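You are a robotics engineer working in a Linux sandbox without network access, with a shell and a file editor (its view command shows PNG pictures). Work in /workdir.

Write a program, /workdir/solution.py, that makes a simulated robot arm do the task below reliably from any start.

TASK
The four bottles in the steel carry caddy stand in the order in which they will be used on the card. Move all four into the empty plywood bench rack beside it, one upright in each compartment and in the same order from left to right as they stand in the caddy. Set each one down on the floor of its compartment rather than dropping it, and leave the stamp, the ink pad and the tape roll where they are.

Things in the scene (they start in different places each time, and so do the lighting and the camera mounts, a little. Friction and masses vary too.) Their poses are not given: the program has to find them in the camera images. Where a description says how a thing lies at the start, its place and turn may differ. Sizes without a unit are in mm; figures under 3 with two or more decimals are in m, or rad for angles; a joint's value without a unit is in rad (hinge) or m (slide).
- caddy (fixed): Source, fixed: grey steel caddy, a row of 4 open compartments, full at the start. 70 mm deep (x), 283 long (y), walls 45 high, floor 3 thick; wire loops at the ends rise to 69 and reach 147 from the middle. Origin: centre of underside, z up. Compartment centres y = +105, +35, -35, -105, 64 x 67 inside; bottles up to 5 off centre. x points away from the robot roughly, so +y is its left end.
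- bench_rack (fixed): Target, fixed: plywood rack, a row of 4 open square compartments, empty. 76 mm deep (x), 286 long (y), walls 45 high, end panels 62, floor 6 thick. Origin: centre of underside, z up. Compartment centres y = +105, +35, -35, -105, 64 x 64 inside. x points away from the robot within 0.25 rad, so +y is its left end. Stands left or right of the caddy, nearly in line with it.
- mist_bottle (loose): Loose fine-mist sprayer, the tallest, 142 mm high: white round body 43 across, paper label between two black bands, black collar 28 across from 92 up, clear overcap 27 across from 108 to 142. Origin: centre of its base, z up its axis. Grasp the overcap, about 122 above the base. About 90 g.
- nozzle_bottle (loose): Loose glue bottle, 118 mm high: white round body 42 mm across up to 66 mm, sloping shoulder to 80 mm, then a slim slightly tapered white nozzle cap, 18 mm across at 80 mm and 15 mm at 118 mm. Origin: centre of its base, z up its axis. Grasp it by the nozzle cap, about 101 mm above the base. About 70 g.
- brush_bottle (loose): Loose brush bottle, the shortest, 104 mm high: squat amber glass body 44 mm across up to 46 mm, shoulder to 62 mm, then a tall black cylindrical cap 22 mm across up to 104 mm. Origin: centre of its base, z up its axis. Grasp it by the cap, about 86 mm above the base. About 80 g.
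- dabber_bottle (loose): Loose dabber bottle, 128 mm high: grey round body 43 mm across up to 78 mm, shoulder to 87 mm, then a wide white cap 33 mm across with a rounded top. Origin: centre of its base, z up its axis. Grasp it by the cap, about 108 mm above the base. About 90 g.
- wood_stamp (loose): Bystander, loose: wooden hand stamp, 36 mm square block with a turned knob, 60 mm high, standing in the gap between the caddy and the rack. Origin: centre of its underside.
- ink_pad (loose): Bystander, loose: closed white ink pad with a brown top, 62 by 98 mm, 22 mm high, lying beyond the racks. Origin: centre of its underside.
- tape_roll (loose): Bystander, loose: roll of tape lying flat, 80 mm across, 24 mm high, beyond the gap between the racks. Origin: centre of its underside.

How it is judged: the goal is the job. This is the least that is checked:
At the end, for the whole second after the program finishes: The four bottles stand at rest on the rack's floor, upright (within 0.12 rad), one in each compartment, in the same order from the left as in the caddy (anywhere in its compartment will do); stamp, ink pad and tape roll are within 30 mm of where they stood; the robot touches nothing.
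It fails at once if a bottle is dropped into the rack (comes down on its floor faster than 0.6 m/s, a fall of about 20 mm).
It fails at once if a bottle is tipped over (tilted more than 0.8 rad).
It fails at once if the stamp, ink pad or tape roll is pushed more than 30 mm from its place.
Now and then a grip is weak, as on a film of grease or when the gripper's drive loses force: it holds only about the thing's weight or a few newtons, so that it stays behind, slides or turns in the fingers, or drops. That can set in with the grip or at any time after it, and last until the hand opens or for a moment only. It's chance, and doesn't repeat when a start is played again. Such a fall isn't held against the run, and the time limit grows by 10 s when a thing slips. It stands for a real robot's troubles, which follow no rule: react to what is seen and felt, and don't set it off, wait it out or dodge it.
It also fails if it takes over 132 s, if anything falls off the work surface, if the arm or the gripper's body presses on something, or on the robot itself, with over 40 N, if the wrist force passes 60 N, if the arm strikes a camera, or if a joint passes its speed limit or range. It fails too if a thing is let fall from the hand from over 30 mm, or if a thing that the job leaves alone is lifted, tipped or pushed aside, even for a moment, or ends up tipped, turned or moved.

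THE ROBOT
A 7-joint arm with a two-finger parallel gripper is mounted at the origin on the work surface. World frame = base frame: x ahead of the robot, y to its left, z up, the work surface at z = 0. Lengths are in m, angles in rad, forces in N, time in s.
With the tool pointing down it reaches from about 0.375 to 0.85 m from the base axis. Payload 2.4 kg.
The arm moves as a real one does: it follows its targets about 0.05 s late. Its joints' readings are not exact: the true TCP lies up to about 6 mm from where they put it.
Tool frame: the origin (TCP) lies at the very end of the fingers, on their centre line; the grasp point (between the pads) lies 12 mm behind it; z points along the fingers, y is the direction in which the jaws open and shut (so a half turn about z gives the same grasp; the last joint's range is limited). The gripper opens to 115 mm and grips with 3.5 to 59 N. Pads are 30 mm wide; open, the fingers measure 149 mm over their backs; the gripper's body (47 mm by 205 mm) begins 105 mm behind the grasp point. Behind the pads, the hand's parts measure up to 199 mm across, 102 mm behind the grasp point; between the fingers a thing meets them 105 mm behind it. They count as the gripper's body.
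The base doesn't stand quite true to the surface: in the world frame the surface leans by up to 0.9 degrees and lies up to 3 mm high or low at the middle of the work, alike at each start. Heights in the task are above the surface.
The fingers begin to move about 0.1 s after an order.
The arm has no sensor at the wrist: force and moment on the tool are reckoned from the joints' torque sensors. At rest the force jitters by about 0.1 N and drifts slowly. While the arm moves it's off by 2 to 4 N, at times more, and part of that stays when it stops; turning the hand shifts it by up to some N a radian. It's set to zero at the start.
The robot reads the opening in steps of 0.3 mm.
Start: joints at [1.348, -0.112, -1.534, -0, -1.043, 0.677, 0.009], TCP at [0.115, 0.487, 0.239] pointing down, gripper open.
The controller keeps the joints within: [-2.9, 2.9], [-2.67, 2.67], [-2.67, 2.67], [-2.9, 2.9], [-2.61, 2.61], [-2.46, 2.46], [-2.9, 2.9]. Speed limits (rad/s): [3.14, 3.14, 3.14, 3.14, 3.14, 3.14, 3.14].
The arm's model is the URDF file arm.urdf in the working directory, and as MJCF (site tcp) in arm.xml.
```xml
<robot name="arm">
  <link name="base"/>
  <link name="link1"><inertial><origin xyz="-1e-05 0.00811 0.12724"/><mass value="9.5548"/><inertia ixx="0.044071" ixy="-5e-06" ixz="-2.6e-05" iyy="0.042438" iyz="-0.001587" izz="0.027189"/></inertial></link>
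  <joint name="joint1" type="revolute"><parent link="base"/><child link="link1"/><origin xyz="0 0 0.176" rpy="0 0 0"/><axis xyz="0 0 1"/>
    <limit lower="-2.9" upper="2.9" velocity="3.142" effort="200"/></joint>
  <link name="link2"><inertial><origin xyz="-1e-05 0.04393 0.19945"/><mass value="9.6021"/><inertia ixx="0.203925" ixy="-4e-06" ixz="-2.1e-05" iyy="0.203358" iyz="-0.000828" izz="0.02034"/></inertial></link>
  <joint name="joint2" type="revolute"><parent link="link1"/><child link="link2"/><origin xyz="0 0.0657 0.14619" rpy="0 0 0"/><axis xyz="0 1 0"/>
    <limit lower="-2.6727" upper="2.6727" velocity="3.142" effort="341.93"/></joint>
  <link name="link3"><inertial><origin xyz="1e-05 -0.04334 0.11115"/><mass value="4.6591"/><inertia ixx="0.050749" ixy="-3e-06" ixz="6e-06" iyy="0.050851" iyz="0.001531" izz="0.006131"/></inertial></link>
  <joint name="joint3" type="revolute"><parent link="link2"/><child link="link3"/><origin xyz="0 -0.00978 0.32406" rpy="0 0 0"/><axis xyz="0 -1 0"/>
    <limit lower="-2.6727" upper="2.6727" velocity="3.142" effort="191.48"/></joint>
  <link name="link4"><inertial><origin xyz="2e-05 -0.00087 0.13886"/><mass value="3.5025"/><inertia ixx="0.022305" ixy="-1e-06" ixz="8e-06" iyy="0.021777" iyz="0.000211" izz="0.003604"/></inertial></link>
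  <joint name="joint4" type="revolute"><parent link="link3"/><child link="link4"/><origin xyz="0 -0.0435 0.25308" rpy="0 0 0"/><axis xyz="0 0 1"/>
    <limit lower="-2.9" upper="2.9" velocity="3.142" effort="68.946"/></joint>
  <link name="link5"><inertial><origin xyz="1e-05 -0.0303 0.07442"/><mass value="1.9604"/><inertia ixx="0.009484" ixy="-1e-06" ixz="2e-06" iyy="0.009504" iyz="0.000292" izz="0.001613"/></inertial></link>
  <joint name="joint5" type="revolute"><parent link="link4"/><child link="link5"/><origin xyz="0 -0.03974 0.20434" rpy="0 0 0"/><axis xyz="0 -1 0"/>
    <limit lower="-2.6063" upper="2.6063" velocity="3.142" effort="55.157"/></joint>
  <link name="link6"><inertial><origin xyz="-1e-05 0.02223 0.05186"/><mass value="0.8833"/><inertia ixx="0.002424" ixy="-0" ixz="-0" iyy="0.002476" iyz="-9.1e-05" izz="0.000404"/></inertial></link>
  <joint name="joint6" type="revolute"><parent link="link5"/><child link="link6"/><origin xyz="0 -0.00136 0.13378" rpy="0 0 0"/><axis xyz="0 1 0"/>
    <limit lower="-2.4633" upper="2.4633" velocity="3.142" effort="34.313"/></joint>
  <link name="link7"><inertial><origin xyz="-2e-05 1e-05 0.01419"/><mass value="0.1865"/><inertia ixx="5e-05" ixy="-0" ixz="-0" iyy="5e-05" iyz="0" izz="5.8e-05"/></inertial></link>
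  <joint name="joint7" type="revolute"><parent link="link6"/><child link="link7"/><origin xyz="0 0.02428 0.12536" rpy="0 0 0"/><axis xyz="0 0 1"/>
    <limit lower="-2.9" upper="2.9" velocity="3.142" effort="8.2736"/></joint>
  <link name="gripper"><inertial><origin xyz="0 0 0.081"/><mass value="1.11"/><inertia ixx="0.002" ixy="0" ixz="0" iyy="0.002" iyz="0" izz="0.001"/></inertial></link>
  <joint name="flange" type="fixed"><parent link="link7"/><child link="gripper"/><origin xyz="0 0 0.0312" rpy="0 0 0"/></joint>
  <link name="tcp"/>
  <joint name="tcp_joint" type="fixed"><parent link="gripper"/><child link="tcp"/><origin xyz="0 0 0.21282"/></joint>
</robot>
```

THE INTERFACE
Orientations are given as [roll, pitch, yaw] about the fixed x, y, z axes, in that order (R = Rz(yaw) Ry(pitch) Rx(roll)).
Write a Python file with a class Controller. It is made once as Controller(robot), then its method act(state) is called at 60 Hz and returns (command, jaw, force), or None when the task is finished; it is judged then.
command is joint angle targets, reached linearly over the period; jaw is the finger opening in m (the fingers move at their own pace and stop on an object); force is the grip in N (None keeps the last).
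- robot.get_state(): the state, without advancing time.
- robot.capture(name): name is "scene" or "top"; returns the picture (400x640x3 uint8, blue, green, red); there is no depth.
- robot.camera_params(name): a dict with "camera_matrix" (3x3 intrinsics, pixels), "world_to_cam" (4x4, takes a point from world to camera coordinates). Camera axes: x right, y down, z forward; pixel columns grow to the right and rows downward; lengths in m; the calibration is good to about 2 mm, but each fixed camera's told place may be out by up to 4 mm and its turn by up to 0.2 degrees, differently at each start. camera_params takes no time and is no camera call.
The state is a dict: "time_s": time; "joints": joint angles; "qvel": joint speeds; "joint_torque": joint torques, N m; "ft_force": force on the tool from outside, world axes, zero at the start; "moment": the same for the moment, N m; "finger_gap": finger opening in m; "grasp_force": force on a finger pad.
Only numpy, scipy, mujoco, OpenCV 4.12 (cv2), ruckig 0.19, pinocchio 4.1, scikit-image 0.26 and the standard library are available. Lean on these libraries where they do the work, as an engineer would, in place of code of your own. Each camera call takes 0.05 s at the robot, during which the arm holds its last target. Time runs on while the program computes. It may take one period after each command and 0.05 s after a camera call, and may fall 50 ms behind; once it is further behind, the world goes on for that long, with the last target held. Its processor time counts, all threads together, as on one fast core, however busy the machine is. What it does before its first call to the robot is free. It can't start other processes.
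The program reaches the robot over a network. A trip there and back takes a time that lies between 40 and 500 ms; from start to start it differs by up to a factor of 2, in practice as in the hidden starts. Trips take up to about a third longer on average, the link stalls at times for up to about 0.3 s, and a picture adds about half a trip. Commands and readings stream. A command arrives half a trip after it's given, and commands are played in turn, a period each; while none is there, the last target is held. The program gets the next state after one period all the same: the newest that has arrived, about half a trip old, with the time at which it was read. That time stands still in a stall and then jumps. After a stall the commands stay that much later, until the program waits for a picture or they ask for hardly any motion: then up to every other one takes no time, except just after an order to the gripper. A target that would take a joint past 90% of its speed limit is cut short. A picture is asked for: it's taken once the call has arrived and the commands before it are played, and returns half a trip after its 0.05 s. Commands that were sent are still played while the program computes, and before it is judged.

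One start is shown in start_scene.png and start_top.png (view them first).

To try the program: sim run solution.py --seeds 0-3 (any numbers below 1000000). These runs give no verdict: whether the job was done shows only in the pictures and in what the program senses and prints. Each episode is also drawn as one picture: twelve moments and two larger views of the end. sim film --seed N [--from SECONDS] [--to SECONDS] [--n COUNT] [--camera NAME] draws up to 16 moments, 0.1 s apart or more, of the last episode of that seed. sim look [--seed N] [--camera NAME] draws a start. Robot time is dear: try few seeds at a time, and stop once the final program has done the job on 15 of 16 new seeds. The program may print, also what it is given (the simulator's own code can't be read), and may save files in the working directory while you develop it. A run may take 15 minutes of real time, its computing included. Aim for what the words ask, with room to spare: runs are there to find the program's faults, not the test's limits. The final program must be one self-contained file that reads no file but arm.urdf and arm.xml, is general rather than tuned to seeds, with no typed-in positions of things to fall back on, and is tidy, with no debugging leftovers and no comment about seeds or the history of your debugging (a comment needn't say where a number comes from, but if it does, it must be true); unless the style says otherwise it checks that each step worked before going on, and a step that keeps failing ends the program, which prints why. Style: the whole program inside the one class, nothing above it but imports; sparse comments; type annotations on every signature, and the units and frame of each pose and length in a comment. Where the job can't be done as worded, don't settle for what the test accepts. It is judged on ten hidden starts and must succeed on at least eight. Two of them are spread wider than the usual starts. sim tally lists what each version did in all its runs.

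View /workdir/start_scene.png

View /workdir/start_top.png

```bash
cd /workdir; ls -la; cat arm.xml; sim --help; sim run --help; sim look --help; sim film --help; nproc; python --version
```

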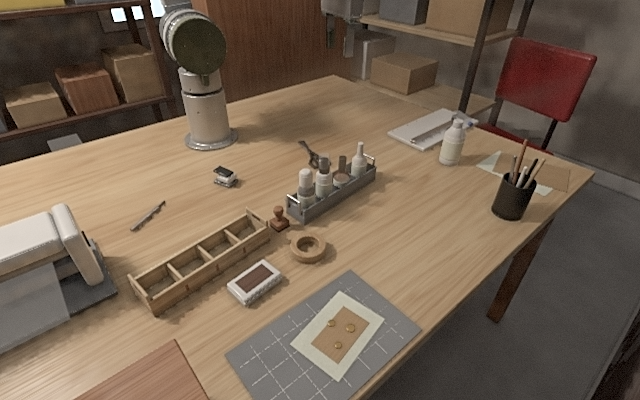

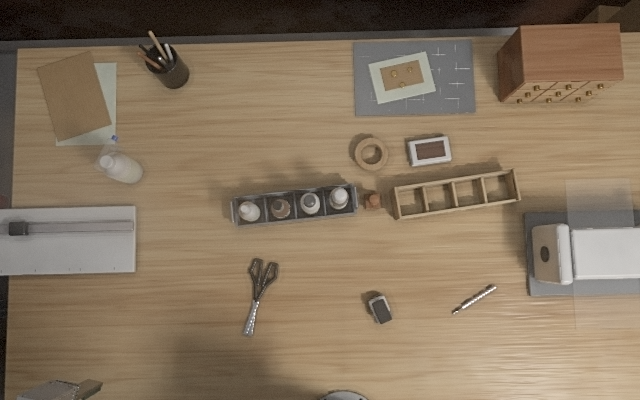

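```text
total 720
drwxr-xr-x  3 agent agent   4096 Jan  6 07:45 .
drwxr-xr-x 23 root  root    4096 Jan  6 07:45 ..
-rw-r--r--  1 agent agent   3492 Jan  1  1970 arm.urdf
-rw-r--r--  1 agent agent   2429 Jan  1  1970 arm.xml
drwxr-xr-x  2 agent agent   4096 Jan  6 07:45 pics
-rw-r--r--  1 agent agent 387032 Jan  1  1970 start_scene.png
-rw-r--r--  1 agent agent 326689 Jan  1  1970 start_top.png
<mujoco model="arm">
  <compiler angle="radian" eulerseq="XYZ"/>
  <worldbody>
    <body name="link1" pos="0 0 0.176" euler="0 0 0">
      <joint name="joint1" axis="0 0 1" range="-2.9 2.9" armature="3.41"/>
      <inertial pos="-1e-05 0.00811 0.12724" mass="9.5548" fullinertia="0.044071 0.042438 0.027189 -5e-06 -2.6e-05 -0.001587"/>
      <body name="link2" pos="0 0.0657 0.14619" euler="0 0 0">
        <joint name="joint2" axis="0 1 0" range="-2.6727 2.6727" armature="8.64"/>
        <inertial pos="-1e-05 0.04393 0.19945" mass="9.6021" fullinertia="0.203925 0.203358 0.02034 -4e-06 -2.1e-05 -0.000828"/>
        <body name="link3" pos="0 -0.00978 0.32406" euler="0 0 0">
          <joint name="joint3" axis="0 -1 0" range="-2.6727 2.6727" armature="3.05"/>
          <inertial pos="1e-05 -0.04334 0.11115" mass="4.6591" fullinertia="0.050749 0.050851 0.006131 -3e-06 6e-06 0.001531"/>
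          <body name="link4" pos="0 -0.0435 0.25308" euler="0 0 0">
            <joint name="joint4" axis="0 0 1" range="-2.9 2.9" armature="0.569"/>
            <inertial pos="2e-05 -0.00087 0.13886" mass="3.5025" fullinertia="0.022305 0.021777 0.003604 -1e-06 8e-06 0.000211"/>
            <body name="link5" pos="0 -0.03974 0.20434" euler="0 0 0">
              <joint name="joint5" axis="0 -1 0" range="-2.6063 2.6063" armature="0.381"/>
              <inertial pos="1e-05 -0.0303 0.07442" mass="1.9604" fullinertia="0.009484 0.009504 0.001613 -1e-06 2e-06 0.000292"/>
              <body name="link6" pos="0 -0.00136 0.13378" euler="0 0 0">
                <joint name="joint6" axis="0 1 0" range="-2.4633 2.4633" armature="0.202"/>
                <inertial pos="-1e-05 0.02223 0.05186" mass="0.8833" fullinertia="0.002424 0.002476 0.000404 -0 -0 -9.1e-05"/>
                <body name="link7" pos="0 0.02428 0.12536" euler="0 0 0">
                  <joint name="joint7" axis="0 0 1" range="-2.9 2.9" armature="0.0206"/>
                  <inertial pos="-2e-05 1e-05 0.01419" mass="0.1865" fullinertia="5e-05 5e-05 5.8e-05 -0 -0 0"/>
                  <body name="gripper" pos="0 0 0.0312" euler="0 0 0">
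                    <inertial pos="0 0 0.081" mass="1.11" diaginertia="0.002 0.002 0.001"/>
                    <site name="tcp" pos="0 0 0.21282"/>
                  </body>
                </body>
              </body>
            </body>
          </body>
        </body>
      </body>
    </body>
  </worldbody>
</mujoco>usage: sim [-h] {run,look,film,tally} ...

positional arguments:
  {run,look,film,tally}

options:
  -h, --help            show this help message and exit
usage: sim run [-h] [--seeds SEEDS] [--film] program

positional arguments:
  program

options:
  -h, --help     show this help message and exit
  --seeds SEEDS
  --film
usage: sim look [-h] [--seed SEED] [--camera CAMERA]

options:
  -h, --help       show this help message and exit
  --seed SEED
  --camera CAMERA
usage: sim film [-h] [--seed SEED] [--from START] [--to STOP] [--n N]
                [--camera CAMERA]

options:
  -h, --help       show this help message and exit
  --seed SEED
  --from START
  --to STOP
  --n N
  --camera CAMERA
4
Python 3.13.15
```

```bash
cd /workdir; mkdir -p data; cat > probe.py <<'E'
import numpy as np, cv2, pickle, time, os
class Controller:
    def __init__(s, robot):
        s.r=robot
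        st=robot.get_state(); print(st)
        d={}
        for n in ("top","scene"):
            d[n]=[robot.capture(n) for _ in range(2)]
            d[n+"_p"]=robot.camera_params(n)
            print(robot.get_state()["time_s"])
        print(d["top_p"],d["scene_p"])
        k=len(os.listdir("/workdir/data"))
        pickle.dump(d,open(f"/workdir/data/p{k}_{os.getpid()}.pkl","wb"))
    def act(s,state):
        return None
E
time sim run probe.py --seeds 0; ls data pics; time sim look --seed 1; ls pics
```

```text
seed 0: ran (1.82 s)
  peaks (forces smoothed over 0.04 s; joint_speed as a share of its limit): {'wrist_N': 1.24, 'joint_speed': 0.01}
  printed:
    {'time_s': 0.0, 'joints': array([ 1.34774734e+00, -1.06656609e-01, -1.54420262e+00,  2.62186569e-04,
           -1.04534094e+00,  6.76734829e-01,  8.82183814e-03]), 'qvel': array([-0.0048481 ,  0.01836589, -0.02839756,  0.00324747, -0.00777354,
            0.00942   ,  0.0005883 ]), 'joint_torque': array([ 2.86397169e-01, -3.41822521e+01,  3.90694829e+01, -4.27486405e+00,
            2.74032111e+00,  8.98806811e-02,  2.05844697e-02]), 'ft_force': array([0., 0., 0.]), 'moment': array([-0.00179746, -0.00116266, -0.00270366]), 'grasp_force': 0.0, 'finger_gap': 0.115354}
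    0.2417
    0.4917
    {'camera_matrix': array([[487.77134587,   0.        , 321.2650026 ],
           [  0.        , 487.77134587, 203.63735033],
           [  0.        ,   0.        ,   1.        ]]), 'world_to_cam': array([[-0.0059091 , -0.99997992, -0.00229018,  0.02249955],
           [-0.99080436,  0.00616443, -0.13516183,  0.55497334],
           [ 0.13517324,  0.00147043, -0.99082089,  1.10077683],
           [ 0.        ,  0.        ,  0.        ,  1.        ]])} {'camera_matrix': array([[353.20887353,   0.        , 318.76963626],
           [  0.        , 353.20887353, 198.12011547],
           [  0.        ,   0.        ,   1.        ]]), 'world_to_cam': array([[ 0.63528465,  0.77220057,  0.0109407 , -0.37224861],
           [ 0.48125204, -0.38476385, -0.78762507, -0.2272222 ],
           [-0.60399494,  0.50563135, -0.61605767,  1.23165076],
           [ 0.        ,  0.        ,  0.        ,  1.        ]])}
1 run
data:
p0_921.pkl

pics:
picture: /workdir/pics/look_1.png
look_1.png

real	0m6.463s
user	0m0.051s
sys	0m0.004s

real	0m3.527s
user	0m0.037s
sys	0m0.011s
```

```bash
cd /workdir; sed -i 's/; print(st)//; s/print(d\["top_p"\],d\["scene_p"\])/pass/; s/p{k}_{os.getpid()}/t{time.time_ns()}/' probe.py; rm data/*; sed -i 's/        k=len.*/        print(d["top_p"]["world_to_cam"][0,3])/' probe.py; time sim run probe.py --seeds 0-15 | grep -v peaks | tr '\n' ' '; ls data pics
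```

View /workdir/pics/look_1.png

```text
seed 0: ran (1.82 s)   printed:     0.2417     0.4917     0.022499548439408046 seed 1: ran (1.83 s)   printed:     0.2417     0.5083     0.04282156819026802 seed 2: ran (1.88 s)   printed:     0.3417     0.5667     0.011827022405146702 seed 3: ran (1.82 s)   printed:     0.2333     0.4917     0.03415878311771989 seed 4: ran (1.78 s)   printed:     0.2083     0.4583     0.03074181374406946 seed 5: ran (2.05 s)   printed:     0.45     0.725     0.030765172261818723 seed 6: ran (1.86 s)   printed:     0.2667     0.5333     0.010896160050493157 seed 7: ran (1.78 s)   printed:     0.225     0.4583     0.02768132221489297 seed 8: ran (1.78 s)   printed:     0.2167     0.4667     9.447417455406938e-05 seed 9: ran (1.83 s)   printed:     0.2333     0.5083     0.040479892834653045 seed 10: ran (1.77 s)   printed:     0.2167     0.45     0.002009858167865468 seed 11: ran (1.81 s)   printed:     0.2083     0.4833     0.04468181008994351 seed 12: ran (1.79 s)   printed:     0.225     0.4667     0.018608886063063716 seed 13: ran (1.77 s)   printed:     0.2083     0.45     0.03646656071381175 seed 14: ran (1.83 s)   printed:     0.25     0.5     0.010169837702087634 seed 15: ran (1.86 s)   printed:     0.2583     0.5333     0.03574923415395876 16 run data:
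t1799221622126501042.pkl
t1799221624806207517.pkl
t1799221625715027900.pkl
t1799221625740527447.pkl
t1799221628944056762.pkl
t1799221631892740730.pkl
t1799221632429763306.pkl
t1799221632879037517.pkl
t1799221636220592208.pkl
t1799221639124480043.pkl
t1799221639650048319.pkl
t1799221640635474466.pkl
t1799221643476972149.pkl
t1799221645723188453.pkl
t1799221646536988318.pkl
t1799221648125161597.pkl

pics:
look_1.png

real	0m29.705s
user	0m0.034s
sys	0m0.021s
```

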